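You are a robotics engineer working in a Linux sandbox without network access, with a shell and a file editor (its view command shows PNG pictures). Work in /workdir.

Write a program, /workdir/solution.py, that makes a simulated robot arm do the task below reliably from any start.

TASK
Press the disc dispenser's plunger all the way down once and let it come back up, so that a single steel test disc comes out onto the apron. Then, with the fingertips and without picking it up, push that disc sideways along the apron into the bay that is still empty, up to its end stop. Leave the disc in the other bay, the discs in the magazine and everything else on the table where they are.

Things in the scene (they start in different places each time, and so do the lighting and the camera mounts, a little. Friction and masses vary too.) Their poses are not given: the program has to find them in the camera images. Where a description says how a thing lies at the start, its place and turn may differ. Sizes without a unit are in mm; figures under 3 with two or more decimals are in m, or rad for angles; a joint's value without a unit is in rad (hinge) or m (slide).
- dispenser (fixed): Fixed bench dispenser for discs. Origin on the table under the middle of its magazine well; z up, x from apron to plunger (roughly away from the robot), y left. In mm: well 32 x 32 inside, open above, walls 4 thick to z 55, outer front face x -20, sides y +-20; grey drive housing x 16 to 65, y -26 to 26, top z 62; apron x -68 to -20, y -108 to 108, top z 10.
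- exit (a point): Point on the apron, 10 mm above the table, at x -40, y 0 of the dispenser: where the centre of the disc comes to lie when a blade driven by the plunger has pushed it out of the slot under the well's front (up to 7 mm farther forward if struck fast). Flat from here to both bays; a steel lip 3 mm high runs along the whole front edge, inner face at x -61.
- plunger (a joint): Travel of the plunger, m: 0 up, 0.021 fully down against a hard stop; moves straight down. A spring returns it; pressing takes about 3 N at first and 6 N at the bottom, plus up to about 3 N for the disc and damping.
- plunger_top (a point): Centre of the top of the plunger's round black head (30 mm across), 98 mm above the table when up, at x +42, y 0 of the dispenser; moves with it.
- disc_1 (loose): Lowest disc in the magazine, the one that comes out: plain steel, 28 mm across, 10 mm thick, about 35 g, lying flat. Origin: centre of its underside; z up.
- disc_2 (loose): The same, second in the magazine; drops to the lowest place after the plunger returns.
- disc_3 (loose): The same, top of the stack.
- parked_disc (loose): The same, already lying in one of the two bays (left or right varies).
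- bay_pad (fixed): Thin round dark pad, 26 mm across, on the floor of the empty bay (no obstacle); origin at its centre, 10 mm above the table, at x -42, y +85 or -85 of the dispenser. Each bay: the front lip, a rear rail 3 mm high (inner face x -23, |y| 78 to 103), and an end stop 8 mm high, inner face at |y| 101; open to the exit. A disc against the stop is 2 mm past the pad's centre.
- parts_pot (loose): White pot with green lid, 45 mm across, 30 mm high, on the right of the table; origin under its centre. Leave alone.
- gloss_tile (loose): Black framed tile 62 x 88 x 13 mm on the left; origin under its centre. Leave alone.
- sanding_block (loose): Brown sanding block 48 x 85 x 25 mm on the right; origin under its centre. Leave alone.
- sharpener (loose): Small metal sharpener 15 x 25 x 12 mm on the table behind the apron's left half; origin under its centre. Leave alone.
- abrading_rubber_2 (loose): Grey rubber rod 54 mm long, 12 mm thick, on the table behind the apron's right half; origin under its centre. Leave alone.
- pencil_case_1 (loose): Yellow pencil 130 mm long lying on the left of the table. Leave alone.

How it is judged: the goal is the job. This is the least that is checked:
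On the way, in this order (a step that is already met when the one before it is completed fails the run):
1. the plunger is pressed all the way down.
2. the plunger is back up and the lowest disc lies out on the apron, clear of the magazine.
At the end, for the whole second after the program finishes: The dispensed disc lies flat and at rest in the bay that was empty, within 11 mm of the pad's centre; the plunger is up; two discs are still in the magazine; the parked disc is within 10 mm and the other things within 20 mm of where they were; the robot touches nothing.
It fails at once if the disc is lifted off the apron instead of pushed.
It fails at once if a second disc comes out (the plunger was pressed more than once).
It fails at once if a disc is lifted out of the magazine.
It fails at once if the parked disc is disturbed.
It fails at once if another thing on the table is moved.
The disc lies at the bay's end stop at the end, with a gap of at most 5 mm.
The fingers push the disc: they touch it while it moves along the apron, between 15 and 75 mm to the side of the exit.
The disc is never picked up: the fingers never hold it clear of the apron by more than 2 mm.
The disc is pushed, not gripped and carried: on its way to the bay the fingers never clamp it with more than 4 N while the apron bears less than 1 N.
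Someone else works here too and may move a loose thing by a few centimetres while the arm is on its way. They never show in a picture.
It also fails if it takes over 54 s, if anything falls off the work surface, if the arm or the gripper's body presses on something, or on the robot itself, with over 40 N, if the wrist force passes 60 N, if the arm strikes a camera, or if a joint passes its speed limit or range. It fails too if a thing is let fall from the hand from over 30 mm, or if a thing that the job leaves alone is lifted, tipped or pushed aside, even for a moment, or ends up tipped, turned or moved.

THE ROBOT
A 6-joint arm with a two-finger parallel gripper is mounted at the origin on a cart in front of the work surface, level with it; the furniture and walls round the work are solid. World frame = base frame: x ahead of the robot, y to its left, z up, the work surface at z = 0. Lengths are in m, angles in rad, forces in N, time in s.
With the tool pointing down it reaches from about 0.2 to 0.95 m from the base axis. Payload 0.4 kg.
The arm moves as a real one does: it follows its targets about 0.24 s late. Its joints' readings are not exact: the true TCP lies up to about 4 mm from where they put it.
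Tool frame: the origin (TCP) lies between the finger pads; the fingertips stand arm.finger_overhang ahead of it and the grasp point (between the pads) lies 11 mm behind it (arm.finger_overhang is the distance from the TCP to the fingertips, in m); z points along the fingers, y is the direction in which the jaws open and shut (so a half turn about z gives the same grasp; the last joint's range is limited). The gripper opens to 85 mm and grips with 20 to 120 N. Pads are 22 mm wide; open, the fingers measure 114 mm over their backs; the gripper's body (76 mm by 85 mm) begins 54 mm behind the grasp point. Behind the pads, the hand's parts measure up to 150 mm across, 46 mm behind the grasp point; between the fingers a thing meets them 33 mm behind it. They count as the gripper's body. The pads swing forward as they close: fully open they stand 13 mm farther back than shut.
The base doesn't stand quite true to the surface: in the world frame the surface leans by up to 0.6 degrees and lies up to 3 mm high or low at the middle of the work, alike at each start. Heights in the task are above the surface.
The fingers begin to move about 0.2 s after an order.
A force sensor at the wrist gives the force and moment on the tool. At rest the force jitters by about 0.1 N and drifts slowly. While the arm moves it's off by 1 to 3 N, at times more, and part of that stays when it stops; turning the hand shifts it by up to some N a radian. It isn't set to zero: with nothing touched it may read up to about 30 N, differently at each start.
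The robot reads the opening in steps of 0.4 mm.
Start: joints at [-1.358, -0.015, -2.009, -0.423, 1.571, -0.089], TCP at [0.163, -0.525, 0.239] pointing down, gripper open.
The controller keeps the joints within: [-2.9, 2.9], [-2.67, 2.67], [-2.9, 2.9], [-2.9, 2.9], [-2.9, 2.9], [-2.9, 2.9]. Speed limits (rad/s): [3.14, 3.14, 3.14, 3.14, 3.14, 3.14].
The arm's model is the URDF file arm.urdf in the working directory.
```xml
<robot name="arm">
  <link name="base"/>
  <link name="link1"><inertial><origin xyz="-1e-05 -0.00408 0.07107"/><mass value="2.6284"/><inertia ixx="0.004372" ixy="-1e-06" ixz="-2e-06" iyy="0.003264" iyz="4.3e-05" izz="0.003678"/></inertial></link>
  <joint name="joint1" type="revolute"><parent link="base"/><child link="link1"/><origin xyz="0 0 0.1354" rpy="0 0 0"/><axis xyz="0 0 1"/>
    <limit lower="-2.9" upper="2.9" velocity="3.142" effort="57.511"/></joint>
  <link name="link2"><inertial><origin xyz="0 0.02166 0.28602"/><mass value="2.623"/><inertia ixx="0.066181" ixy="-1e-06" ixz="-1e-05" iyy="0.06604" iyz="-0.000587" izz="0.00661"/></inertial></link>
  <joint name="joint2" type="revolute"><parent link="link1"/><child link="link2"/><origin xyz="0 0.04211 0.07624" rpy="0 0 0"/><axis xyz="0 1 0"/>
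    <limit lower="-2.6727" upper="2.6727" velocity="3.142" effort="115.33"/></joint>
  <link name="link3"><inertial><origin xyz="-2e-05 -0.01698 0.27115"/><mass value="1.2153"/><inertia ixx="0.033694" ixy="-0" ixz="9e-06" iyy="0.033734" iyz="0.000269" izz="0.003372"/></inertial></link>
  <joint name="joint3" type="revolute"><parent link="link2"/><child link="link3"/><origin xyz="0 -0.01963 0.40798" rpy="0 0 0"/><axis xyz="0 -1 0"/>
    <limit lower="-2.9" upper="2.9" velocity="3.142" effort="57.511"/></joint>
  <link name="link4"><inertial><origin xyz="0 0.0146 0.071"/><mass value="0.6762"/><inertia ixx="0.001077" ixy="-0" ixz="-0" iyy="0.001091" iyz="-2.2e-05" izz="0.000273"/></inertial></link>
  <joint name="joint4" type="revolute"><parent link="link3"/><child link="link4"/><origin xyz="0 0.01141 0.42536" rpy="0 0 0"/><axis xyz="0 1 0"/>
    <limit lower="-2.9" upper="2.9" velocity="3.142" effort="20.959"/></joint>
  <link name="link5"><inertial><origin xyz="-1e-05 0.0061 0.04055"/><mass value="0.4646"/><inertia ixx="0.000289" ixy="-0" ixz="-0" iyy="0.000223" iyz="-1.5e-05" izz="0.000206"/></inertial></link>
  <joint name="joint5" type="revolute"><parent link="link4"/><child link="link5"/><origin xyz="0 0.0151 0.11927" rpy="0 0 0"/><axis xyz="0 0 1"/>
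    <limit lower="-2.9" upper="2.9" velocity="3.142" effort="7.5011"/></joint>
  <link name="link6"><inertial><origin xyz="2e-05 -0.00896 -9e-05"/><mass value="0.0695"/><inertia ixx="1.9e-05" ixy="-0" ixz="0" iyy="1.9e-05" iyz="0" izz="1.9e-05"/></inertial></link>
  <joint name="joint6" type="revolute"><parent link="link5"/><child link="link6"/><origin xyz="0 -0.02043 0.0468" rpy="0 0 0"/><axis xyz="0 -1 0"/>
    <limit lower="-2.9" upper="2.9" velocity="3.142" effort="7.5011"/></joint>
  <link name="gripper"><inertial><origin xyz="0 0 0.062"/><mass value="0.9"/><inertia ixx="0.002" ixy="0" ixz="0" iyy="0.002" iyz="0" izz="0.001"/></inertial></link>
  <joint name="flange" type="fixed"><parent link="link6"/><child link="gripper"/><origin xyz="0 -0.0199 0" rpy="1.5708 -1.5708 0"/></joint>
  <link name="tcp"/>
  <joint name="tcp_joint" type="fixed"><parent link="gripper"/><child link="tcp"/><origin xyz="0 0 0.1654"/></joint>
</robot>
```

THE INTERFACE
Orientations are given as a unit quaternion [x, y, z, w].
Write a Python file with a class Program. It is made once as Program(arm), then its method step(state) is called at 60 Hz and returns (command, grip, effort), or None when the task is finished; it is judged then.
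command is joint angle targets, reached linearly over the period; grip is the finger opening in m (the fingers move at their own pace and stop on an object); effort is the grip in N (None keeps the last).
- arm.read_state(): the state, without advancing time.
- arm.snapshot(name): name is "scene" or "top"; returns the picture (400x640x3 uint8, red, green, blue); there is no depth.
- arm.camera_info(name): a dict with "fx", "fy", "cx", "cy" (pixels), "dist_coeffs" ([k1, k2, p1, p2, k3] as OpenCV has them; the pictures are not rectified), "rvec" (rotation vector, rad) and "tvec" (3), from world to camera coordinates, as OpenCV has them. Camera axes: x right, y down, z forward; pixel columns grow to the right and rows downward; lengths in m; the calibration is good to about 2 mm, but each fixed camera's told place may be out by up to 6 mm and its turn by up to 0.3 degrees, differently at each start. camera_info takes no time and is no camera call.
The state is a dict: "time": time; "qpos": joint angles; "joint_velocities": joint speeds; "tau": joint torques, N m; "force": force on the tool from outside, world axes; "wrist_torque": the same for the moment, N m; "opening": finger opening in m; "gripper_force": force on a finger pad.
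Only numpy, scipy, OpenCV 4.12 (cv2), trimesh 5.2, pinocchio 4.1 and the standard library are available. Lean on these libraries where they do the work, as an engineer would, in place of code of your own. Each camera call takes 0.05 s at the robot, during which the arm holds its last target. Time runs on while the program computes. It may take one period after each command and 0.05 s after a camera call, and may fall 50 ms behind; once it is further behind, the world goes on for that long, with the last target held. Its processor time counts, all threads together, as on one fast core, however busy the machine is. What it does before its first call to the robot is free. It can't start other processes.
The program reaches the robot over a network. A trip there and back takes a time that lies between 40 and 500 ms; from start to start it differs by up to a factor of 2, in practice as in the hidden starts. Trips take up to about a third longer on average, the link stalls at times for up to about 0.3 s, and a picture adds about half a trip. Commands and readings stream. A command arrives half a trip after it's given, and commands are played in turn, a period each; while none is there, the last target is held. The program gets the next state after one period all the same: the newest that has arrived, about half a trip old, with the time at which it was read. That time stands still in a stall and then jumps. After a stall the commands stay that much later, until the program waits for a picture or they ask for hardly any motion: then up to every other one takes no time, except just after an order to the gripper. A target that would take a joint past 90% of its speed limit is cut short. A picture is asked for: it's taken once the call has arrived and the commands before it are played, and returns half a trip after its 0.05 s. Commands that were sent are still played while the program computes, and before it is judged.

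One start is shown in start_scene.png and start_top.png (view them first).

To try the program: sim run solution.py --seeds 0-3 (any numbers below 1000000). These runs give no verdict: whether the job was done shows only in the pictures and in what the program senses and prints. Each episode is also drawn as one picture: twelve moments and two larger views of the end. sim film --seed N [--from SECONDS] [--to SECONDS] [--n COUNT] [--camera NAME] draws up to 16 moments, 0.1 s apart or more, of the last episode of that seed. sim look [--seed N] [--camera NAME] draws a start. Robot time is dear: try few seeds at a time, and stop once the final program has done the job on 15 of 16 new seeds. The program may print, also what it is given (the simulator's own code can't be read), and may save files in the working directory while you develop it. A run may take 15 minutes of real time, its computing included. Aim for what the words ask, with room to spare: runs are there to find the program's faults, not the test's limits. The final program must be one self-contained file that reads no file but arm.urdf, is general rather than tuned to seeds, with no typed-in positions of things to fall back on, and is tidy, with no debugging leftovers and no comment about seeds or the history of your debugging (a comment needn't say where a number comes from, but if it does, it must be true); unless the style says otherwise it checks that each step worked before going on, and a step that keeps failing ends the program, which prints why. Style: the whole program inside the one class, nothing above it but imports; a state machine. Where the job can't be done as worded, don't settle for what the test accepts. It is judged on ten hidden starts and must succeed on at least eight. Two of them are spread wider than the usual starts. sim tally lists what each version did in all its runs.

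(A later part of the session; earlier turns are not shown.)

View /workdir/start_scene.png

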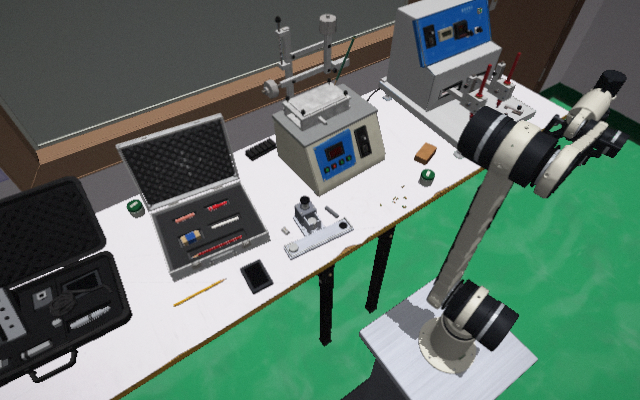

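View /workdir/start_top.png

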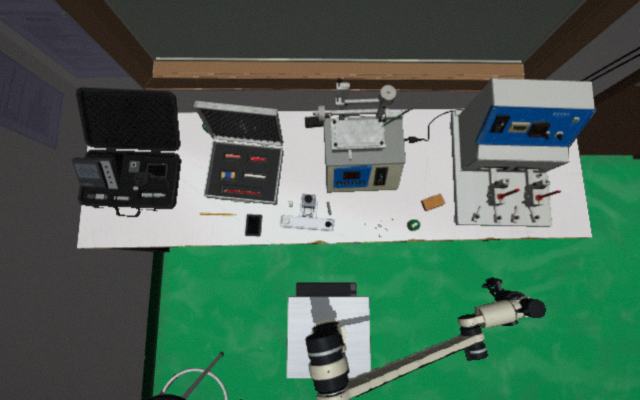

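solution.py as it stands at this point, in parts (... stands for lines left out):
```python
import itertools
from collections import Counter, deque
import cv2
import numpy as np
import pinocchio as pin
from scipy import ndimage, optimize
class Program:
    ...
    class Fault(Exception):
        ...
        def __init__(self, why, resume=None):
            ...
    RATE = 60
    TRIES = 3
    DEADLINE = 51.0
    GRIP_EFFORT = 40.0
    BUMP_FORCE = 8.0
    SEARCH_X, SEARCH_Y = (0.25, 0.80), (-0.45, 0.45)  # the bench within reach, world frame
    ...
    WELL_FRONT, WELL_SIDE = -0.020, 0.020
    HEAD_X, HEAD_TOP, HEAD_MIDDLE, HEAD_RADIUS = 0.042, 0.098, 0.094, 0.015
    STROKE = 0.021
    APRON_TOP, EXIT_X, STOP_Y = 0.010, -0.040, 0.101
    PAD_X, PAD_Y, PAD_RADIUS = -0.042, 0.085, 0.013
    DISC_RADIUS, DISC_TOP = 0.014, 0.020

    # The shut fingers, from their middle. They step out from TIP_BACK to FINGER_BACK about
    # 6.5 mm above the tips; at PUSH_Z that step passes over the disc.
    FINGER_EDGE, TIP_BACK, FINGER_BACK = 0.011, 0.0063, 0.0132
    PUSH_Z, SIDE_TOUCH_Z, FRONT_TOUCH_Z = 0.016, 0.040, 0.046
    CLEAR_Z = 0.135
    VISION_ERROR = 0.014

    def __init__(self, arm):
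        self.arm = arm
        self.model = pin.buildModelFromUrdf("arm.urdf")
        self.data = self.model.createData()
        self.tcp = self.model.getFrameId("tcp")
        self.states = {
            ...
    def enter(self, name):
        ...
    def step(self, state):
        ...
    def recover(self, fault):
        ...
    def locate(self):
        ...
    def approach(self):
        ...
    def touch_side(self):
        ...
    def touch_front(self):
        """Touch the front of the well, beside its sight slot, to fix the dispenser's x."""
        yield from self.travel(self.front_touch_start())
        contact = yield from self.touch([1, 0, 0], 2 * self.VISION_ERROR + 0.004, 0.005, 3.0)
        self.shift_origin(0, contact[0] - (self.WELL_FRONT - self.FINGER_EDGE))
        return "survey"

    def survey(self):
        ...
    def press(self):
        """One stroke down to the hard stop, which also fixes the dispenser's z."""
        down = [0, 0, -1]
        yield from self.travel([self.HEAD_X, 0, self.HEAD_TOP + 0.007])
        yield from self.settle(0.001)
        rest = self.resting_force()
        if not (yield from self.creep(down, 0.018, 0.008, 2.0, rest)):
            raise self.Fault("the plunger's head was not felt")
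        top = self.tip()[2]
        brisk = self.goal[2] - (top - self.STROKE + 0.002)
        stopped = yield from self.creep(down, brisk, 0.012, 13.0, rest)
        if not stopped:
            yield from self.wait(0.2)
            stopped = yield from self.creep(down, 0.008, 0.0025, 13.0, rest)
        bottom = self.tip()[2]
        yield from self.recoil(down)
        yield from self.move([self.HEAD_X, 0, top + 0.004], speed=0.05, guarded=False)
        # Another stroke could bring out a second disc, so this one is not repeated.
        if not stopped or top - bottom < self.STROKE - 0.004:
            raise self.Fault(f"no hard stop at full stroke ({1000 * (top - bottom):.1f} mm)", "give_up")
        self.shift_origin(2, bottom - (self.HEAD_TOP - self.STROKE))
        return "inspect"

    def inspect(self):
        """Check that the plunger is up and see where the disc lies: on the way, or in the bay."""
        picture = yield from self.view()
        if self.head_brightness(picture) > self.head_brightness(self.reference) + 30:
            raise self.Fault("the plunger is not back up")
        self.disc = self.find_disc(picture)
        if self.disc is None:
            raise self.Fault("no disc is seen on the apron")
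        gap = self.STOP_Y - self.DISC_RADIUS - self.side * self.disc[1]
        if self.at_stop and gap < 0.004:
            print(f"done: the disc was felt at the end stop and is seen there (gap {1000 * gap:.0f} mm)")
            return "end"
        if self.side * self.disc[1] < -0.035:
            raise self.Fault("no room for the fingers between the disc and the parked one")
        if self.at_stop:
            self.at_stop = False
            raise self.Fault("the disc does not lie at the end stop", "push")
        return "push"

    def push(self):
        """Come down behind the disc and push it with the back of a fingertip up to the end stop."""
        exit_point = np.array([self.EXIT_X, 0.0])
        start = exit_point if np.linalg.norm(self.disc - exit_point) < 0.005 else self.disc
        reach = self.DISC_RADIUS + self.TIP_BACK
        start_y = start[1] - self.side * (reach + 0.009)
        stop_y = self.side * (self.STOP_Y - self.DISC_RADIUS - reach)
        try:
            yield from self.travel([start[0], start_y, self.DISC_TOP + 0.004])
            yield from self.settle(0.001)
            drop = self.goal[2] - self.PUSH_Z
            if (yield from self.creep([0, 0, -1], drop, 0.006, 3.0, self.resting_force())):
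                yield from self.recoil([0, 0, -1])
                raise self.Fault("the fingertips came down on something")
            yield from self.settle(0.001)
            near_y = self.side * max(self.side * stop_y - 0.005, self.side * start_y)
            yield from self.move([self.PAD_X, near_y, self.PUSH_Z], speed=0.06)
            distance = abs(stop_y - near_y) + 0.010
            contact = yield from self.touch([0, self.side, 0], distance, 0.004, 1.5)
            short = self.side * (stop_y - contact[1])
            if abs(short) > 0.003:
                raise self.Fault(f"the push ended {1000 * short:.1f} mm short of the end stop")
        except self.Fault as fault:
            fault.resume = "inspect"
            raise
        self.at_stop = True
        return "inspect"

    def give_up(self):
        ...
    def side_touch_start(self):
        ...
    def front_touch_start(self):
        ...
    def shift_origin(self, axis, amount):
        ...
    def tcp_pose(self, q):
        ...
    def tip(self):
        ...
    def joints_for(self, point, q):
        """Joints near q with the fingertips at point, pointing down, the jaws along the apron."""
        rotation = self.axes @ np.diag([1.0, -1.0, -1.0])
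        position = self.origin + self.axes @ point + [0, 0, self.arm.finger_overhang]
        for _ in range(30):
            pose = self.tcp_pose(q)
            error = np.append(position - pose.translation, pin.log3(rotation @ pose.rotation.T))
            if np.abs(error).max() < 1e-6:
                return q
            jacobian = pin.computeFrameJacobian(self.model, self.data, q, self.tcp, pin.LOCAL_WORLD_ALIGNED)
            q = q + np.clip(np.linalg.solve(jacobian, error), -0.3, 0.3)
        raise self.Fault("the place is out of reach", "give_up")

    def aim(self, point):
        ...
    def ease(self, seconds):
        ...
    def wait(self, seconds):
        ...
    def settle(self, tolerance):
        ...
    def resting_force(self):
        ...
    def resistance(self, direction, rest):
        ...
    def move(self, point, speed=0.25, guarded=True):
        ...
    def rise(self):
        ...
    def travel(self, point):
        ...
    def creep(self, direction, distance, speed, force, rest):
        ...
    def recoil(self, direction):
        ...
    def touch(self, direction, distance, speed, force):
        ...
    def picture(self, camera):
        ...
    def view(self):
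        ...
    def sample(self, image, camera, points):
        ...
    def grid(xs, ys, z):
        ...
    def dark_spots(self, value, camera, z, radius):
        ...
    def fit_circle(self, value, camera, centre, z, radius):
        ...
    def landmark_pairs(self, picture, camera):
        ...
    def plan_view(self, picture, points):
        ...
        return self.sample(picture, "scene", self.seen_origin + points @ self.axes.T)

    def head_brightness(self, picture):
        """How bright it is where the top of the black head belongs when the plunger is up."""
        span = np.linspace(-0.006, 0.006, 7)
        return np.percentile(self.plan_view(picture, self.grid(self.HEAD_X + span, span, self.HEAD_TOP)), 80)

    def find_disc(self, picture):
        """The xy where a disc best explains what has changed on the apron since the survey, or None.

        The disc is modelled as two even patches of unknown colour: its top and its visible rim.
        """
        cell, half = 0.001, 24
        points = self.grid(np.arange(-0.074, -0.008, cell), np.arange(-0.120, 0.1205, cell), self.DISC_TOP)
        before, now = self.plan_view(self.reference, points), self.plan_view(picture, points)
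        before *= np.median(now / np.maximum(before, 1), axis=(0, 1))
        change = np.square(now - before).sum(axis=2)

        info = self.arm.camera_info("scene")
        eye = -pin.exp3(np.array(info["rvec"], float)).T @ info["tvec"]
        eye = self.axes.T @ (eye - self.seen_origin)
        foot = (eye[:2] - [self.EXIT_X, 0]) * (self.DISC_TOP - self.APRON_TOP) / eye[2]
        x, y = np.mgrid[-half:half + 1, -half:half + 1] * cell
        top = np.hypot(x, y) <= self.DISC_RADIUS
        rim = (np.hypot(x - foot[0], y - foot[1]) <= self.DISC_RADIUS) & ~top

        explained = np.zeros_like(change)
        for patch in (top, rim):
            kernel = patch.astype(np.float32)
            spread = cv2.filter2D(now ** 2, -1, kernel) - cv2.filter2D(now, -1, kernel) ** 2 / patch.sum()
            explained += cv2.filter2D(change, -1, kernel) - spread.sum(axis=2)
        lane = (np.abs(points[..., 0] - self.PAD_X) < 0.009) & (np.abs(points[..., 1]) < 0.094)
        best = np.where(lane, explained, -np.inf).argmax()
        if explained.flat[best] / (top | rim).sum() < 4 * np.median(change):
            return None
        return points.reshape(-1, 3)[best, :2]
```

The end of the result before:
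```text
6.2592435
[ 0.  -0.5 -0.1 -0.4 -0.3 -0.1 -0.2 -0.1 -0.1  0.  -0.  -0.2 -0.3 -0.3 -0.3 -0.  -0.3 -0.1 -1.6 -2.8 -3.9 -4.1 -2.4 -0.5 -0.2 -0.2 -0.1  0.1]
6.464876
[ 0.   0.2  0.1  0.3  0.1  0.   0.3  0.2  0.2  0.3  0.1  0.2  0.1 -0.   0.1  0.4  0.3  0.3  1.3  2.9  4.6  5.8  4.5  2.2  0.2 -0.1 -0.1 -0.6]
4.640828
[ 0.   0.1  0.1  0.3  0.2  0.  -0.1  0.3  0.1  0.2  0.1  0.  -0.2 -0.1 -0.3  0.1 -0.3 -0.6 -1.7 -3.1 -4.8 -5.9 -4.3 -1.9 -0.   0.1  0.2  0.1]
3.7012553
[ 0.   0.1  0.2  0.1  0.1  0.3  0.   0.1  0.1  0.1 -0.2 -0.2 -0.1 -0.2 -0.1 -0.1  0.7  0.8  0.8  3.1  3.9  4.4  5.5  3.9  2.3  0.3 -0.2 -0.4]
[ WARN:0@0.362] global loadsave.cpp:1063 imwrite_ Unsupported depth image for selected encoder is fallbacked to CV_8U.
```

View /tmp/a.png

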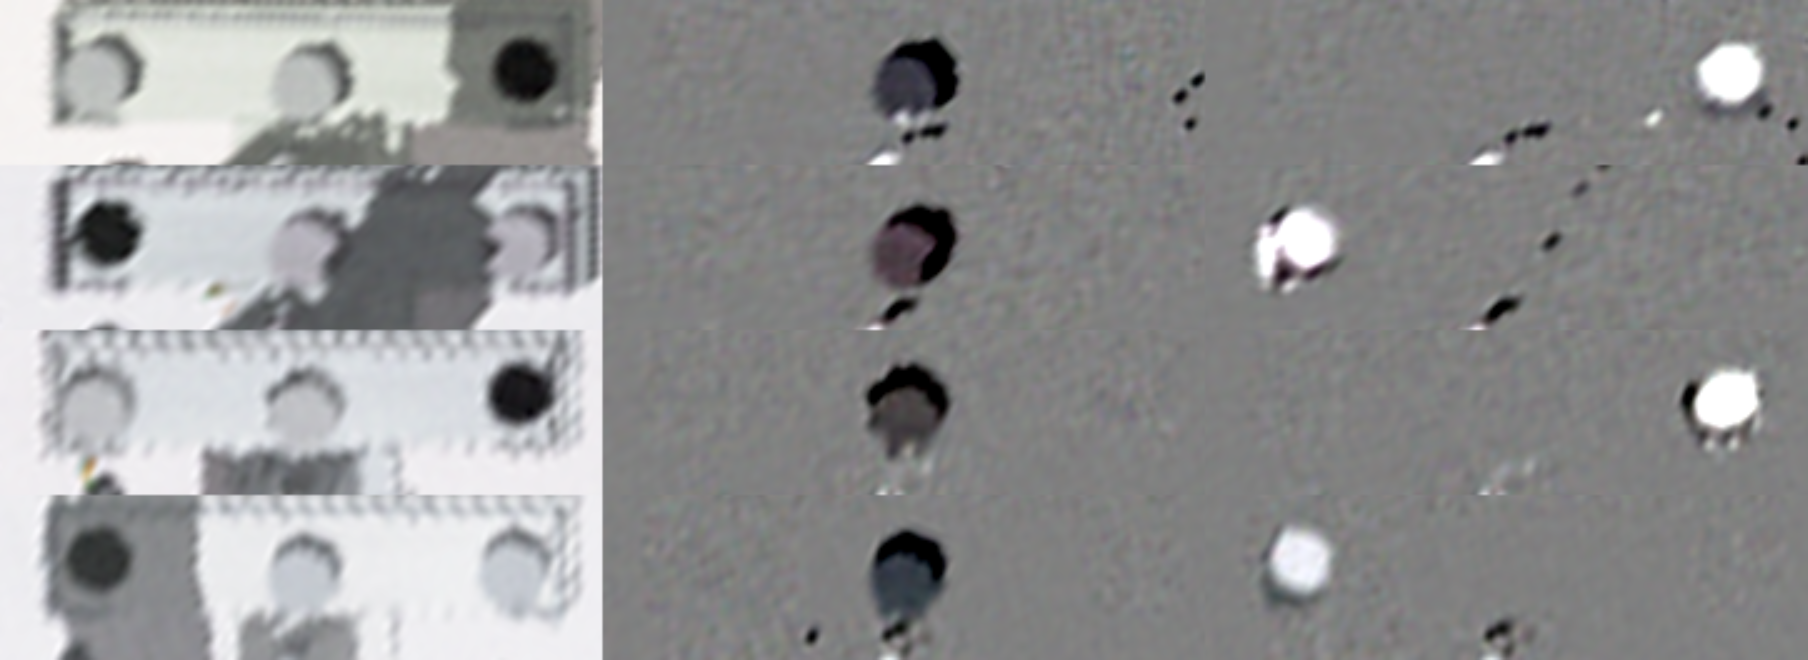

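```bash
cd /workdir; python3 - <<'E'
s=open('solution.py').read()
i=s.index('    def find_disc')
s=s[:i]+'''    def find_disc(self, picture):
        """The xy where a disc's outline best fits what has changed on the apron since the survey, or None."""
        cell, half = 0.001, 26
        points = self.grid(np.arange(-0.078, -0.006, cell), np.arange(-0.120, 0.1205, cell), self.DISC_TOP)
        before, now = self.plan_view(self.reference, points), self.plan_view(picture, points)
        before *= np.median(now / np.maximum(before, 1), axis=(0, 1))
        change = np.linalg.norm(cv2.GaussianBlur(now - before, (0, 0), 1.0), axis=2)
        noise = max(np.median(change), 1.0)
        changed = np.clip(change / (3 * noise) - 0.6, 0, 1).astype(np.float32)

        # Seen from the side, the disc is its round top and a crescent of rim towards the camera.
        info = self.arm.camera_info("scene")
        eye = -pin.exp3(np.array(info["rvec"], float)).T @ info["tvec"]
        eye = self.axes.T @ (eye - self.seen_origin)
        foot = (eye[:2] - [self.EXIT_X, 0]) * (self.DISC_TOP - self.APRON_TOP) / eye[2]
        x, y = np.mgrid[-half:half + 1, -half:half + 1] * cell
        top = np.hypot(x, y) <= self.DISC_RADIUS
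        rim = (np.hypot(x - foot[0], y - foot[1]) <= self.DISC_RADIUS) & ~top
        around = ndimage.binary_dilation(top | rim, iterations=5) & ~(top | rim)
        on_top, on_rim, outside = (cv2.filter2D(changed, -1, patch / patch.sum()) for patch in (top, rim, around))

        lane = (np.abs(points[..., 0] - self.PAD_X) < 0.009) & (np.abs(points[..., 1]) < 0.094)
        best = np.where(lane, on_top + on_rim - 0.5 * outside, -np.inf).argmax()
        if on_top.flat[best] + on_rim.flat[best] < 0.8:
            return None
        return points.reshape(-1, 3)[best, :2]
'''
s=s.replace("rotation = self.axes @ np.diag([1.0, -1.0, -1.0])","rotation = self.axes @ pin.rpy.rpyToMatrix(np.pi, 0.0, self.side * self.STEER)")
s=s.replace("    CLEAR_Z = 0.135\n","    CLEAR_Z = 0.135\n    STEER = np.radians(2.0)  # turn of the hand that steers the disc away from the bay's rear rail\n")
s=s.replace("2 * self.VISION_ERROR + 0.004, 0.005, 3.0","2 * self.VISION_ERROR + 0.004, 0.004, 2.5")
s=s.replace("down, 0.018, 0.008, 2.0","down, 0.018, 0.008, 1.5").replace("down, 0.008, 0.0025","down, 0.012, 0.0025")
s=s.replace("distance, 0.004, 1.5","distance, 0.003, 1.5").replace("self.side * stop_y - 0.005","self.side * stop_y - 0.004")
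open('solution.py','w').write(s)
E
cat > /tmp/syn.py <<'E'
import pickle,glob,numpy as np,cv2,sys
sys.path.insert(0,'/workdir'); import solution
np.set_printoptions(precision=0,suppress=True,linewidth=200)
class A:
    finger_overhang=.008
    def camera_info(s,n): return s.i[n]
rng=np.random.default_rng(0)
for f in sorted(glob.glob('data/dev*')):
    d=pickle.load(open(f,'rb')); a=A(); a.i=d['info']; P=solution.Program(a); P.seen_origin=d['seen']; P.axes=d['axes']
    p=[x.astype(np.float32) for x in d['pics'][2:5]]; P.reference=p[0]
    print('real',P.find_disc(p[1])*1e3,P.find_disc(p[2])*1e3,'empty',P.find_disc(p[0]+rng.normal(0,2,p[0].shape).astype('f')),end=' ')
    c=a.i['scene'];K=np.array([[c['fx'],0,c['cx']],[0,c['fy'],c['cy']],[0,0,1]])
    u=cv2.projectPoints((P.seen_origin+P.axes@[-.04,0,.02])[None],c['rvec'],c['tvec'],K,c['dist_coeffs'])[0].ravel()
    Y,X=np.mgrid[:400,:640]; R=[]
    for k in range(12):
        t=rng.uniform(0,6.3); m=np.where((X-u[0])*np.cos(t)+(Y-u[1])*np.sin(t)>(-99 if k<3 else rng.uniform(-4,4)),.4,1)[...,None]
        sh=lambda x:(x*m+rng.normal(0,1.7,x.shape)*(m<1)).astype('f')
        P.reference=sh(p[0]); r=P.find_disc(sh(p[1])); R.append([999,999] if r is None else r*1e3)
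    print('shadowed min',np.min(R,0),'max',np.max(R,0))
E
python3 /tmp/syn.py
```

```text
real [-41.   0.] [-40.  86.] empty None shadowed min [-42.   0.] max [-41.   3.]
real [-42.   2.] [-41. -87.] empty None shadowed min [-41.   1.] max [-40.   2.]
real [-42.   0.] [-39.  85.] empty None shadowed min [-42.  -1.] max [-40.   1.]
real [-41.  -1.] [-40. -86.] empty None shadowed min [-41.  -1.] max [-39.   1.]
```

```bash
cd /workdir; sed -i 's/self.at_stop and gap < 0.004/self.at_stop and gap < 0.005/' solution.py
cat solution.py devtail.py > dev.py; cp dev.py inj.py; cat >> inj.py <<'E'
    cut=False
    def move(s,point,speed=.25,guarded=True):
        if s.name=='push' and speed==0.06 and not s.cut:
            s.cut=True
            yield from super().move([point[0],s.side*.012,point[2]],speed)
            raise s.Fault('injected')
        yield from super().move(point,speed,guarded)
E
sim run dev.py --seeds 4-6; sim run inj.py --seeds 7-7; python3 /tmp/ev.py 4
```

View /tmp/a.png

```text
seed 4: ran (39.7 s, 0.11 s of it while the program computed)
  peaks (forces smoothed over 0.04 s; joint_speed as a share of its limit): {'wrist_N': 21.74, 'joint_speed': 0.33}
  printed:
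    0.0 approach None
    2.9 touch_side None
       creep 6.9 [0, 1, 0] True [ -9.9 -32.7  40. ] [-10.  -28.7  40. ]
       shift 1 0.5
    8.8 touch_front None
       creep 14.5 [1, 0, 0] True [-25.1 -15.   45.9] [-23.1 -15.   46. ]
       shift 0 5.9
    14.9 survey None
    17.3 press None
       creep 19.9 [0, 0, -1] True [42.  -0.  96.9] [42.   0.  93.7]
       creep 21.2 [0, 0, -1] False [42.  -0.  82.4] [42.   0.  77.9]
       creep 23.0 [0, 0, -1] True [42.1 -0.  75.8] [42.  0. 74.]
       shift 2 -1.2
    24.3 inspect None
    25.3 push [-41.   1.]
       creep 29.4 [0, 0, -1] False [-40.   29.4  18.6] [-40.   29.3  16. ]
       creep 35.0 [0, -1, 0] True [-42. -67.  16.] [-42. -69.  16.]
    35.4 inspect [-41.   1.]
    done: the disc was felt at the end stop and is seen there (gap 1 mm)
    38.1 end [-40. -86.]
seed 5: ran (38.09 s, 0.1 s of it while the program computed)
  peaks (forces smoothed over 0.04 s; joint_speed as a share of its limit): {'wrist_N': 21.67, 'joint_speed': 0.36}
  printed:
    0.0 approach None
    3.5 touch_side None
       creep 7.2 [0, -1, 0] True [-10.1  35.2  40.1] [-10.   31.5  40. ]
       shift 1 2.0
    9.0 touch_front None
       creep 13.2 [1, 0, 0] True [-31.4  15.1  45.9] [-29.4  15.   46. ]
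       shift 0 -0.4
    13.5 survey None
    15.8 press None
       creep 18.4 [0, 0, -1] True [42.  -0.  96.8] [42.   0.  93.7]
       creep 19.8 [0, 0, -1] False [42.1 -0.  82.2] [42.   0.  77.8]
       creep 21.3 [0, 0, -1] True [42.1  0.  75.9] [42.   0.  74.3]
       shift 2 -1.1
    22.7 inspect None
    23.7 push [-41.  -1.]
       creep 27.9 [0, 0, -1] False [-40.  -29.3  17.9] [-40.  -29.3  16. ]
       creep 33.4 [0, 1, 0] True [-41.5  66.9  16. ] [-42.   69.2  16. ]
    33.8 inspect [-41.  -1.]
    done: the disc was felt at the end stop and is seen there (gap -0 mm)
    36.5 end [-41.  87.]
seed 6: ran (36.98 s, 0.11 s of it while the program computed)
  peaks (forces smoothed over 0.04 s; joint_speed as a share of its limit): {'wrist_N': 23.16, 'joint_speed': 0.37}
  printed:
    0.0 approach None
    3.0 touch_side None
       creep 6.7 [0, -1, 0] True [-10.   35.1  40. ] [-10.   31.2  40. ]
       shift 1 1.9
    8.6 touch_front None
       creep 12.2 [1, 0, 0] True [-33.2  15.1  45.9] [-31.3  15.   46. ]
       shift 0 -2.2
    12.5 survey None
    14.9 press None
       creep 17.7 [0, 0, -1] True [42.1 -0.  96.8] [42.   0.  93.3]
       creep 19.0 [0, 0, -1] False [42.1 -0.  82.9] [42.   0.  77.8]
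       creep 20.8 [0, 0, -1] True [42.1 -0.  75.8] [42.  0. 74.]
       shift 2 -1.2
    22.1 inspect None
    23.1 push [-40.   1.]
       creep 27.1 [0, 0, -1] False [-40.  -29.3  18.3] [-40.  -29.3  16. ]
       creep 32.5 [0, 1, 0] True [-42.   67.1  16. ] [-42.   68.8  16. ]
    32.8 inspect [-40.   1.]
    done: the disc was felt at the end stop and is seen there (gap 2 mm)
    35.4 end [-41.  85.]
seed 4 drawn, picture: /workdir/pics/film_17_4.png
seed 5 drawn, picture: /workdir/pics/film_17_5.png
seed 6 drawn, picture: /workdir/pics/film_17_6.png
3 run
seed 7: ran (47.98 s, 0.1 s of it while the program computed)
  peaks (forces smoothed over 0.04 s; joint_speed as a share of its limit): {'wrist_N': 24.26, 'joint_speed': 0.37}
  printed:
    0.0 approach None
    3.1 touch_side None
       creep 7.1 [0, -1, 0] True [-10.   34.1  40.1] [-10.   29.6  40. ]
       shift 1 0.9
    9.1 touch_front None
       creep 14.5 [1, 0, 0] True [-26.9  15.   45.9] [-24.6  15.   46. ]
       shift 0 4.1
    14.9 survey None
    17.3 press None
       creep 20.1 [0, 0, -1] True [42.  -0.  96.9] [42.   0.  93.4]
       creep 21.4 [0, 0, -1] False [42.1 -0.  83. ] [42.   0.  77.9]
       creep 23.2 [0, 0, -1] True [42.1  0.  75.8] [42.   0.  73.9]
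       shift 2 -1.2
    24.6 inspect None
    25.6 push [-39.   2.]
       creep 29.8 [0, 0, -1] False [-40.  -29.3  18.7] [-40.  -29.3  16. ]
    push failed: injected
    31.6 inspect [-39.   2.]
    34.2 push [-44.  35.]
       creep 38.4 [0, 0, -1] False [-44.    5.8  18.6] [-44.    5.7  16. ]
       creep 43.2 [0, 1, 0] True [-41.8  66.9  16. ] [-42.   69.5  16. ]
    43.4 inspect [-44.  35.]
    done: the disc was felt at the end stop and is seen there (gap 1 mm)
    46.3 end [-39.  86.]
seed 7 drawn, picture: /workdir/pics/film_18_7.png
1 run
92959067.pkl yaw -7 [459.6  88.7  -1.1] 1 head [16, 15, 15] disc [array([-41.,  -1.]), array([-41.,  87.]), array([-36.,  27.])]
    peak  touch_side 8.7 touch_front 11.8 survey 10.3 press 18.5 inspect 4.0 push 5.1 | push z 15.521557015810242 16.046170085257696
69390798.pkl yaw -4 [463.3 -36.1  -1.2] 1 head [54, 53, 53] disc [array([-40.,   1.]), array([-41.,  85.]), array([-47., -11.])]
    peak  touch_side 6.9 touch_front 18.3 survey 18.4 press 19.1 inspect 4.3 push 4.2 | push z 15.186801403768019 16.46556126142115
83382419.pkl yaw -14 [491.6 -16.7  -1.2] -1 head [51, 51, 51] disc [array([-41.,   1.]), array([-40., -86.]), array([-39., -44.])]
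    peak  touch_side 8.2 touch_front 11.7 survey 9.4 press 17.6 inspect 4.6 push 4.5 | push z 15.067036656020864 16.08739776084711
96427088.pkl yaw -10 [461.4 -43.6  -1.2] 1 head [42, 42, 41, 42] disc [array([-39.,   2.]), array([-44.,  35.]), array([-39.,  86.]), array([-39.,  16.])]
    peak  touch_side 8.4 touch_front 19.7 survey 21.1 press 20.0 inspect 4.6 push 4.7 | push z 15.132508689122481 18.942248065674857
```

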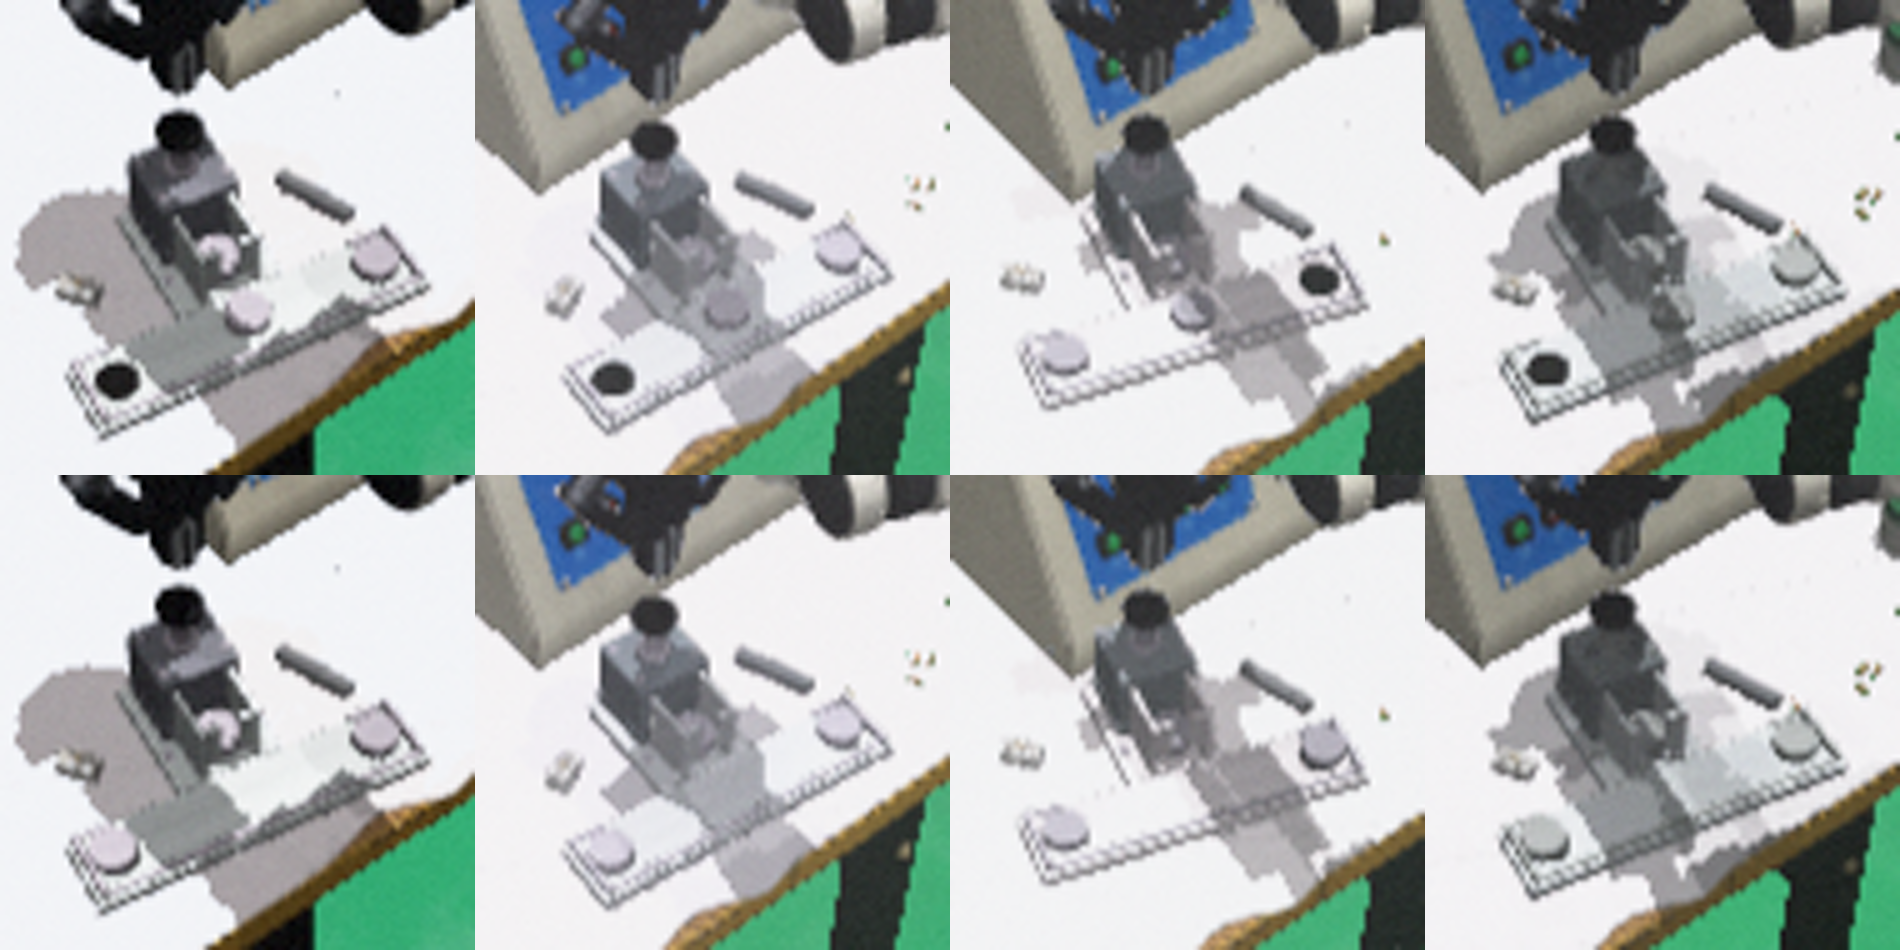

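```bash
cd /workdir; cat > /tmp/r.py <<'E'
import pickle,glob,numpy as np
np.set_printoptions(precision=1,suppress=True,linewidth=200)
for f in sorted(glob.glob('data/dev*'))[-3::2]:
    L=pickle.load(open(f,'rb'))['log']; i=[l[0] for l in L].index('survey'); f0=L[i-60][4]
    for l in L[i-28:i+50:4]: print(l[0],'%.2f'%l[1],l[2]*1e3,l[3]*1e3,l[4]-f0)
    print()
E
python3 /tmp/r.py
```

```text
touch_front 12.08 [-31.7  15.   46. ] [-33.4  15.   46. ] [-0.3 -0.  -0.1]
touch_front 12.13 [-31.5  15.   46. ] [-33.3  15.   46. ] [-0.8 -0.1  0.4]
touch_front 12.22 [-33.7  15.   46. ] [-33.2  15.1  45.9] [-3.5 -0.3  3. ]
touch_front 12.22 [-36.2  15.   46. ] [-33.2  15.1  45.9] [-3.8 -0.3  3.4]
touch_front 12.22 [-36.2  15.   46. ] [-33.2  15.1  45.9] [-3.8 -0.3  3.4]
touch_front 12.39 [-36.2  15.   46. ] [-33.1  15.   45.8] [-10.2  -0.4  10. ]
touch_front 12.48 [-36.2  15.   46. ] [-33.   15.   45.7] [-12.7  -0.4  12.9]
survey 12.53 [-34.  15.  46.] [-30.9  15.   45.7] [-12.8  -0.5  13.1]
survey 12.61 [-34.   15.   47.4] [-30.9  15.   45.8] [-9.1 -0.8  7.6]
survey 12.68 [-34.  15.  53.] [-31.   15.1  45.9] [-2.6 -0.4  1.5]
survey 12.72 [-34.   15.   63.6] [-31.1  15.1  46. ] [-0.6 -0.4 -0.1]
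survey 12.81 [-34.   15.   78.2] [-31.7  15.1  46.3] [-0.2 -0.1 -0.6]
survey 12.87 [-34.   15.   94.7] [-32.1  15.1  47.4] [-0.7  0.2 -0.7]
survey 12.95 [-34.   15.  110.5] [-33.1  15.2  51. ] [ 0.5 -0.3 -0.3]
survey 13.01 [-34.   15.  123.3] [-34.6  15.3  55. ] [-0.3 -0.5 -1.4]
survey 13.08 [-34.   15.  131.4] [-35.9  15.4  63.6] [ 1.1 -0.4 -1.4]
survey 13.15 [-34.   15.  134.7] [-35.6  15.4  74.9] [ 0.8  1.1 -1. ]
survey 13.20 [-34.  15. 135.] [-35.1  15.4  84.4] [ 0.1  0.9 -0.9]
survey 13.28 [-34.  15. 135.] [-34.5  15.4  98.9] [ 0.2 -1.  -0.9]
survey 13.35 [-34.  15. 135.] [-34.2  15.6 111.3] [ 0.1 -0.8  0.1]

touch_front 14.38 [-25.1  15.   46. ] [-27.2  15.   46. ] [-0.1 -0.2 -0.1]
touch_front 14.45 [-24.8  15.   46. ] [-27.  15.  46.] [-1.  -0.2  0.4]
touch_front 14.51 [-27.3  15.   46. ] [-26.9  15.   45.9] [-2.9 -0.4  2.6]
touch_front 14.57 [-29.9  15.   46. ] [-26.9  15.   45.9] [-5.7 -0.6  5.4]
touch_front 14.61 [-29.9  15.   46. ] [-26.8  15.   45.8] [-6.9 -0.8  6.4]
touch_front 14.72 [-29.9  15.   46. ] [-26.8  15.   45.8] [-10.9  -1.2  10.9]
touch_front 14.77 [-29.9  15.   46. ] [-26.8  15.   45.7] [-12.2  -1.4  12.3]
survey 14.86 [-34.  15.  46.] [-30.8  15.   45.7] [-14.6  -1.7  15.2]
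survey 14.90 [-34.   15.   47.4] [-30.8  15.   45.7] [-14.6  -1.6  15. ]
survey 14.98 [-34.  15.  53.] [-30.9  15.   45.8] [-8.1 -1.4  6.7]
survey 15.05 [-34.   15.   63.6] [-31.   15.   45.9] [-2.3 -0.5  1.6]
survey 15.12 [-34.   15.   78.2] [-31.3  15.1  46. ] [ 0.3 -0.1  0. ]
survey 15.18 [-34.   15.   94.7] [-31.8  15.1  46.3] [ 0.  -0.  -0.6]
survey 15.22 [-34.   15.  110.5] [-32.   15.1  46.9] [ 0.4 -0.  -0.3]
survey 15.28 [-34.   15.  123.3] [-32.7  15.   49.2] [ 0.6 -0.3 -0.3]
survey 15.34 [-34.   15.  131.4] [-33.9  15.1  53. ] [ 0.3 -0.2 -0.1]
survey 15.44 [-34.   15.  134.7] [-35.4  15.3  63.1] [ 0.1  0.8 -0.4]
survey 15.48 [-34.  15. 135.] [-35.6  15.2  68.3] [-0.2  0.4 -0.8]
survey 15.59 [-34.  15. 135.] [-35.3  15.2  85.3] [-1.1 -0.5 -0.3]
survey 15.62 [-34.  15. 135.] [-35.1  15.2  91.3] [ 0.1 -0.7 -0.7]
```

```bash
cd /workdir; python3 - <<'E'
s=open('solution.py').read()
s=s.replace("""    # The shut fingers, from their middle. They step out from TIP_BACK to FINGER_BACK about
    # 6.5 mm above the tips; at PUSH_Z that step passes over the disc.
""","""    # The shut fingers, from their middle. Their backs step out about 6.5 mm above the tips:
    # the thin part pushes the disc, with the step passing over it; the thick part touches the well.
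""")
open('solution.py','w').write(s)
E
sim run solution.py --seeds 100-107
```

```text
seed 100: ran (36.81 s, 0.11 s of it while the program computed)
  peaks (forces smoothed over 0.04 s; joint_speed as a share of its limit): {'wrist_N': 21.5, 'joint_speed': 0.37}
  printed:
    done: the disc was felt at the end stop and is seen there (gap -1 mm)
seed 101: ran (38.79 s, 0.12 s of it while the program computed)
  peaks (forces smoothed over 0.04 s; joint_speed as a share of its limit): {'wrist_N': 21.36, 'joint_speed': 0.38}
  printed:
    done: the disc was felt at the end stop and is seen there (gap 2 mm)
seed 102: ran (38.83 s, 0.12 s of it while the program computed)
  peaks (forces smoothed over 0.04 s; joint_speed as a share of its limit): {'wrist_N': 22.07, 'joint_speed': 0.37}
  printed:
    done: the disc was felt at the end stop and is seen there (gap -0 mm)
seed 103: ran (40.01 s, 0.1 s of it while the program computed)
  peaks (forces smoothed over 0.04 s; joint_speed as a share of its limit): {'wrist_N': 22.6, 'joint_speed': 0.36}
  printed:
    done: the disc was felt at the end stop and is seen there (gap 2 mm)
seed 104: ran (40.48 s, 0.1 s of it while the program computed)
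  peaks (forces smoothed over 0.04 s; joint_speed as a share of its limit): {'wrist_N': 22.73, 'joint_speed': 0.37}
  printed:
    done: the disc was felt at the end stop and is seen there (gap 1 mm)
seed 105: ran (36.59 s, 0.11 s of it while the program computed)
  peaks (forces smoothed over 0.04 s; joint_speed as a share of its limit): {'wrist_N': 22.45, 'joint_speed': 0.31}
  printed:
    done: the disc was felt at the end stop and is seen there (gap -1 mm)
seed 106: ran (38.51 s, 0.1 s of it while the program computed)
  peaks (forces smoothed over 0.04 s; joint_speed as a share of its limit): {'wrist_N': 22.54, 'joint_speed': 0.35}
  printed:
    done: the disc was felt at the end stop and is seen there (gap -0 mm)
seed 107: ran (39.38 s, 0.1 s of it while the program computed)
  peaks (forces smoothed over 0.04 s; joint_speed as a share of its limit): {'wrist_N': 22.99, 'joint_speed': 0.36}
  printed:
    done: the disc was felt at the end stop and is seen there (gap -1 mm)
seed 100 drawn, picture: /workdir/pics/film_26_100.png
seed 101 drawn, picture: /workdir/pics/film_26_101.png
seed 102 drawn, picture: /workdir/pics/film_26_102.png
seed 103 drawn, picture: /workdir/pics/film_26_103.png
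seed 104 drawn, picture: /workdir/pics/film_26_104.png
seed 105 drawn, picture: /workdir/pics/film_26_105.png
seed 106 drawn, picture: /workdir/pics/film_26_106.png
seed 107 drawn, picture: /workdir/pics/film_26_107.png
8 run
```

```bash
cd /workdir; sim run solution.py --seeds 108-115 | grep -v drawn; sim tally
python3 - <<'E'
import cv2,glob,numpy as np
T=[]
for s in range(100,116):
    im=cv2.imread(glob.glob(f'pics/film_*_{s}.png')[0])
    a=cv2.resize(im[40:190,70:250],(240,200),interpolation=cv2.INTER_CUBIC)
    b=cv2.resize(im[755:1055,740:1100],(240,200),interpolation=cv2.INTER_AREA)
    c=cv2.resize(im[860:980,850:1030],(480,320),interpolation=cv2.INTER_CUBIC)
    t=np.vstack([np.hstack([a,b]),c]); cv2.putText(t,str(s),(5,225),0,.7,(0,0,255),2); T.append(t)
for k in (0,1): cv2.imwrite(f'/tmp/f{k}.png',np.vstack([np.hstack(T[8*k+i:8*k+i+4]) for i in(0,4)]))
E
```

View /tmp/f0.png

View /tmp/f1.png

```text
seed 108: ran (37.93 s, 0.11 s of it while the program computed)
  peaks (forces smoothed over 0.04 s; joint_speed as a share of its limit): {'wrist_N': 20.8, 'joint_speed': 0.33}
  printed:
    done: the disc was felt at the end stop and is seen there (gap 2 mm)
seed 109: ran (39.38 s, 0.11 s of it while the program computed)
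  peaks (forces smoothed over 0.04 s; joint_speed as a share of its limit): {'wrist_N': 22.18, 'joint_speed': 0.36}
  printed:
    done: the disc was felt at the end stop and is seen there (gap 1 mm)
seed 110: ran (39.47 s, 0.12 s of it while the program computed)
  peaks (forces smoothed over 0.04 s; joint_speed as a share of its limit): {'wrist_N': 20.7, 'joint_speed': 0.38}
  printed:
    done: the disc was felt at the end stop and is seen there (gap 3 mm)
seed 111: ran (38.91 s, 0.11 s of it while the program computed)
  peaks (forces smoothed over 0.04 s; joint_speed as a share of its limit): {'wrist_N': 22.37, 'joint_speed': 0.29}
  printed:
    done: the disc was felt at the end stop and is seen there (gap 2 mm)
seed 112: ran (38.31 s, 0.11 s of it while the program computed)
  peaks (forces smoothed over 0.04 s; joint_speed as a share of its limit): {'wrist_N': 21.44, 'joint_speed': 0.37}
  printed:
    done: the disc was felt at the end stop and is seen there (gap 3 mm)
seed 113: ran (37.07 s, 0.12 s of it while the program computed)
  peaks (forces smoothed over 0.04 s; joint_speed as a share of its limit): {'wrist_N': 21.85, 'joint_speed': 0.34}
  printed:
    done: the disc was felt at the end stop and is seen there (gap 1 mm)
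seed 114: ran (38.93 s, 0.12 s of it while the program computed)
  peaks (forces smoothed over 0.04 s; joint_speed as a share of its limit): {'wrist_N': 21.91, 'joint_speed': 0.32}
  printed:
    done: the disc was felt at the end stop and is seen there (gap 0 mm)
seed 115: ran (38.08 s, 0.1 s of it while the program computed)
  peaks (forces smoothed over 0.04 s; joint_speed as a share of its limit): {'wrist_N': 23.41, 'joint_speed': 0.37}
  printed:
    done: the disc was felt at the end stop and is seen there (gap 1 mm)
8 run
version 1, cap.py: 8 runs, on seeds 0-7; peak wrist force 0 N, highest fall 0 mm, largest shift of a thing to be left alone 0 mm
version 2, exp1.py: 1 runs, on seeds 2; peak wrist force 40 N, highest fall 1 mm, largest shift of a thing to be left alone 0 mm
version 3, exp2.py: 1 runs, on seeds 1; peak wrist force 16 N, highest fall 0 mm, largest shift of a thing to be left alone 0 mm
version 4, dev.py: 4 runs, on seeds 0-3; peak wrist force 23 N, highest fall 1 mm, largest shift of a thing to be left alone 0 mm
version 5, dev.py: 3 runs, on seeds 4-6; peak wrist force 23 N, highest fall 1 mm, largest shift of a thing to be left alone 0 mm
version 6, inj.py: 1 runs, on seeds 7; peak wrist force 24 N, highest fall 1 mm, largest shift of a thing to be left alone 0 mm
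version 7, solution.py as it stands: 16 runs, on seeds 100-115; peak wrist force 23 N, highest fall 1 mm, largest shift of a thing to be left alone 0 mm
```

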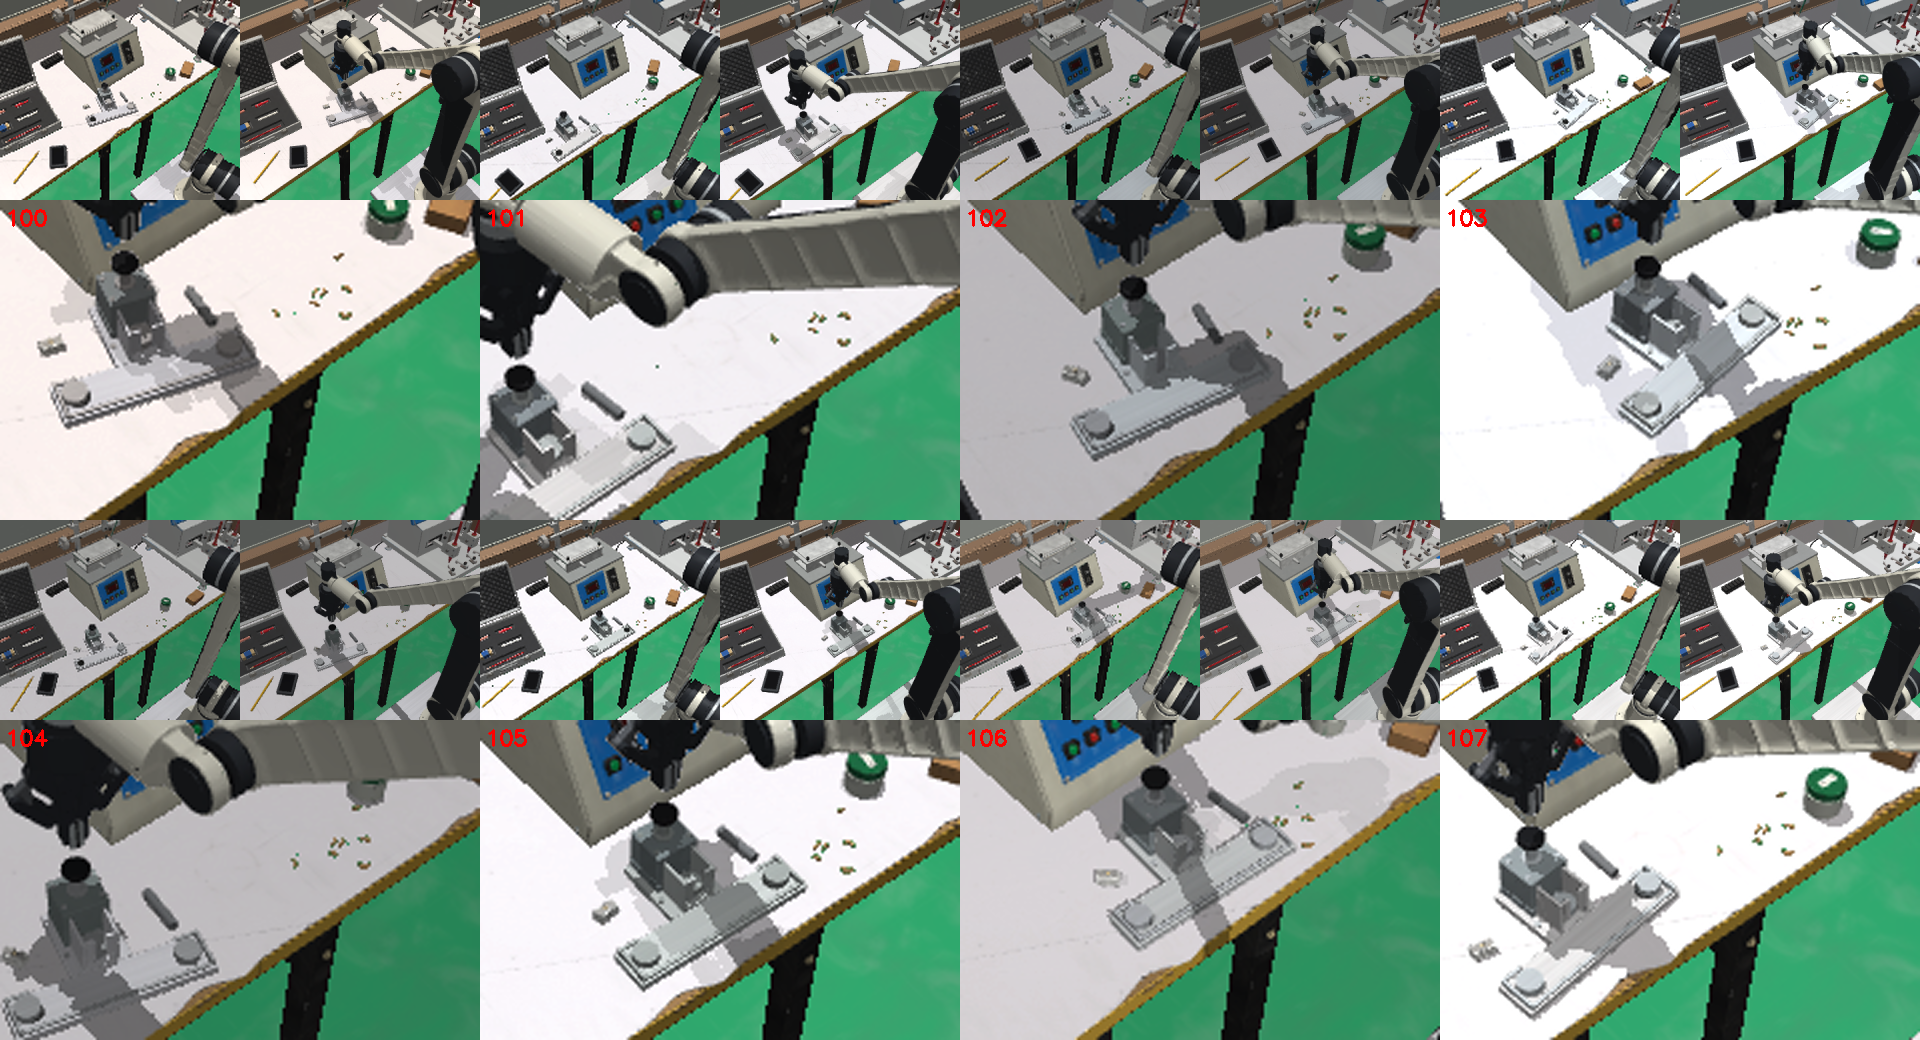

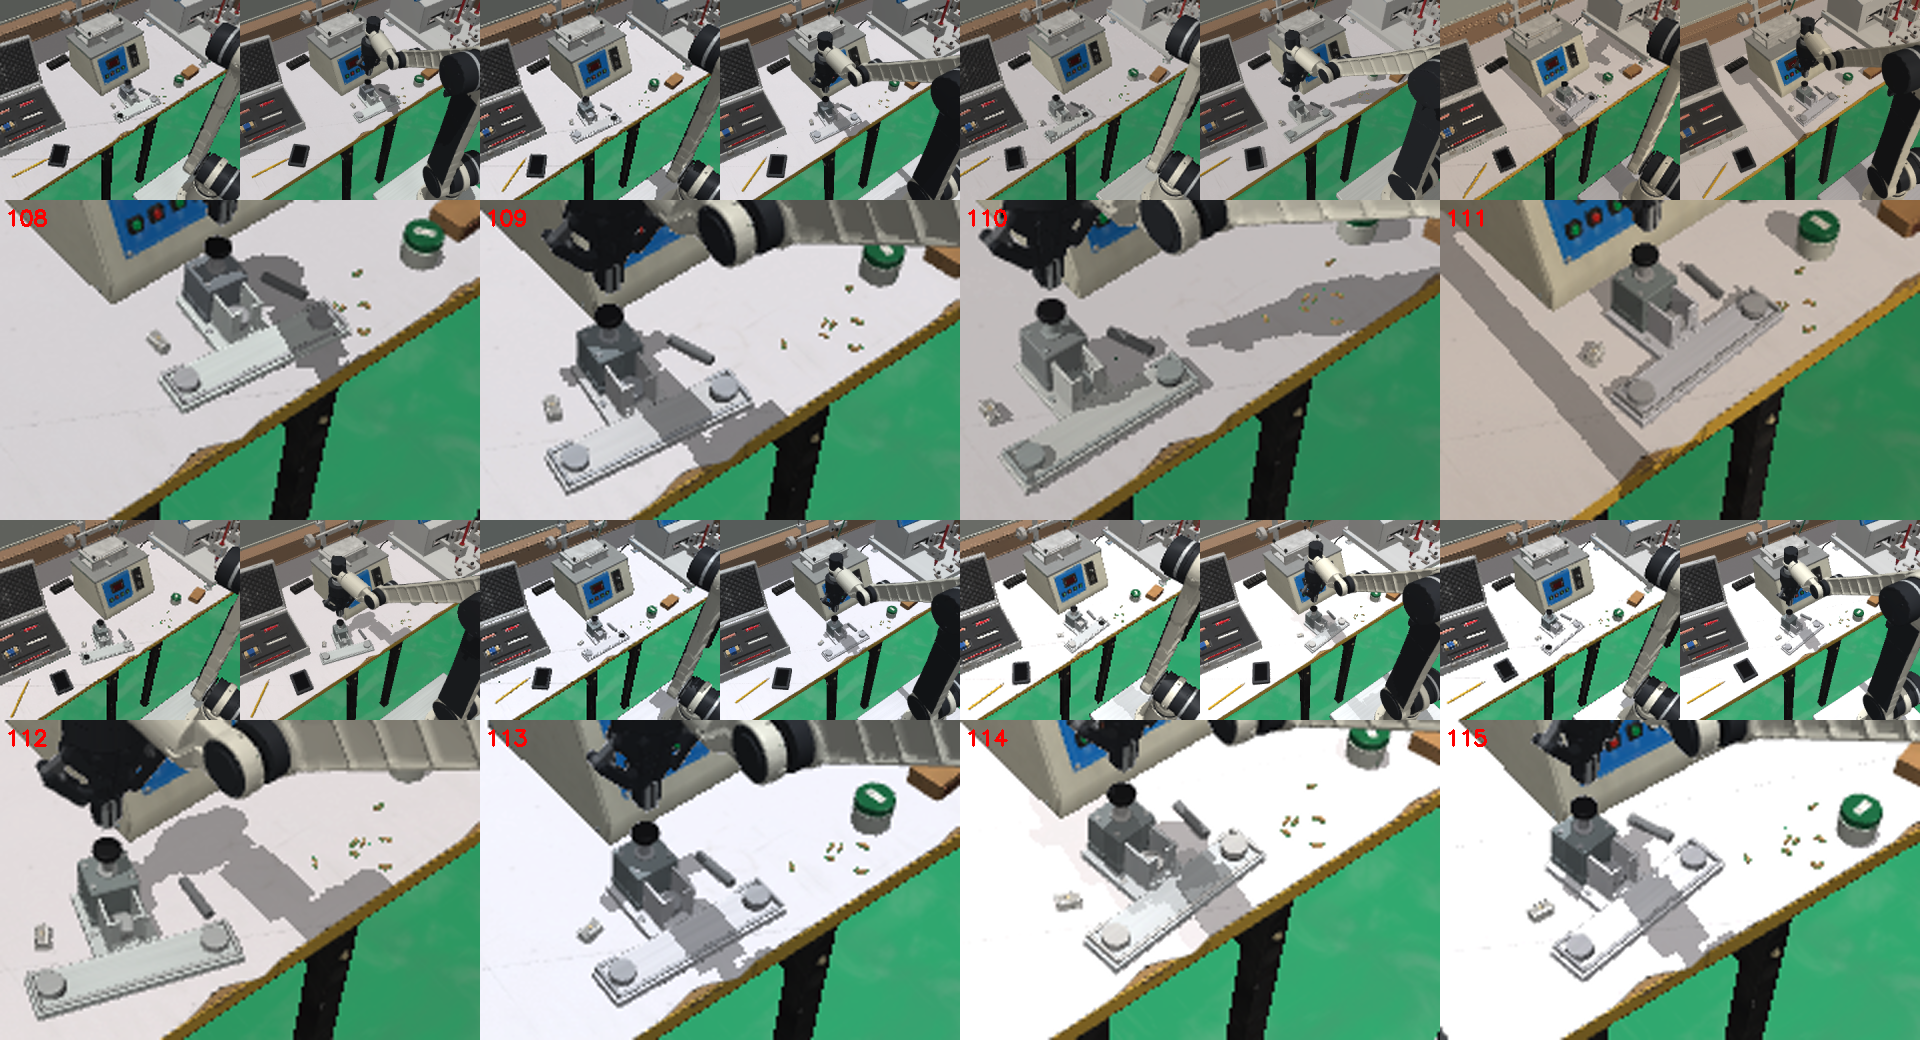

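```bash
cd /workdir; rm -rf cap.py exp1.py exp2.py dev.py devtail.py inj.py data __pycache__; ls; sim tally | tail -1
```

```text
arm.urdf
pics
solution.py
start_scene.png
start_top.png
version 7, solution.py as it stands: 16 runs, on seeds 100-115; peak wrist force 23 N, highest fall 1 mm, largest shift of a thing to be left alone 0 mm
```

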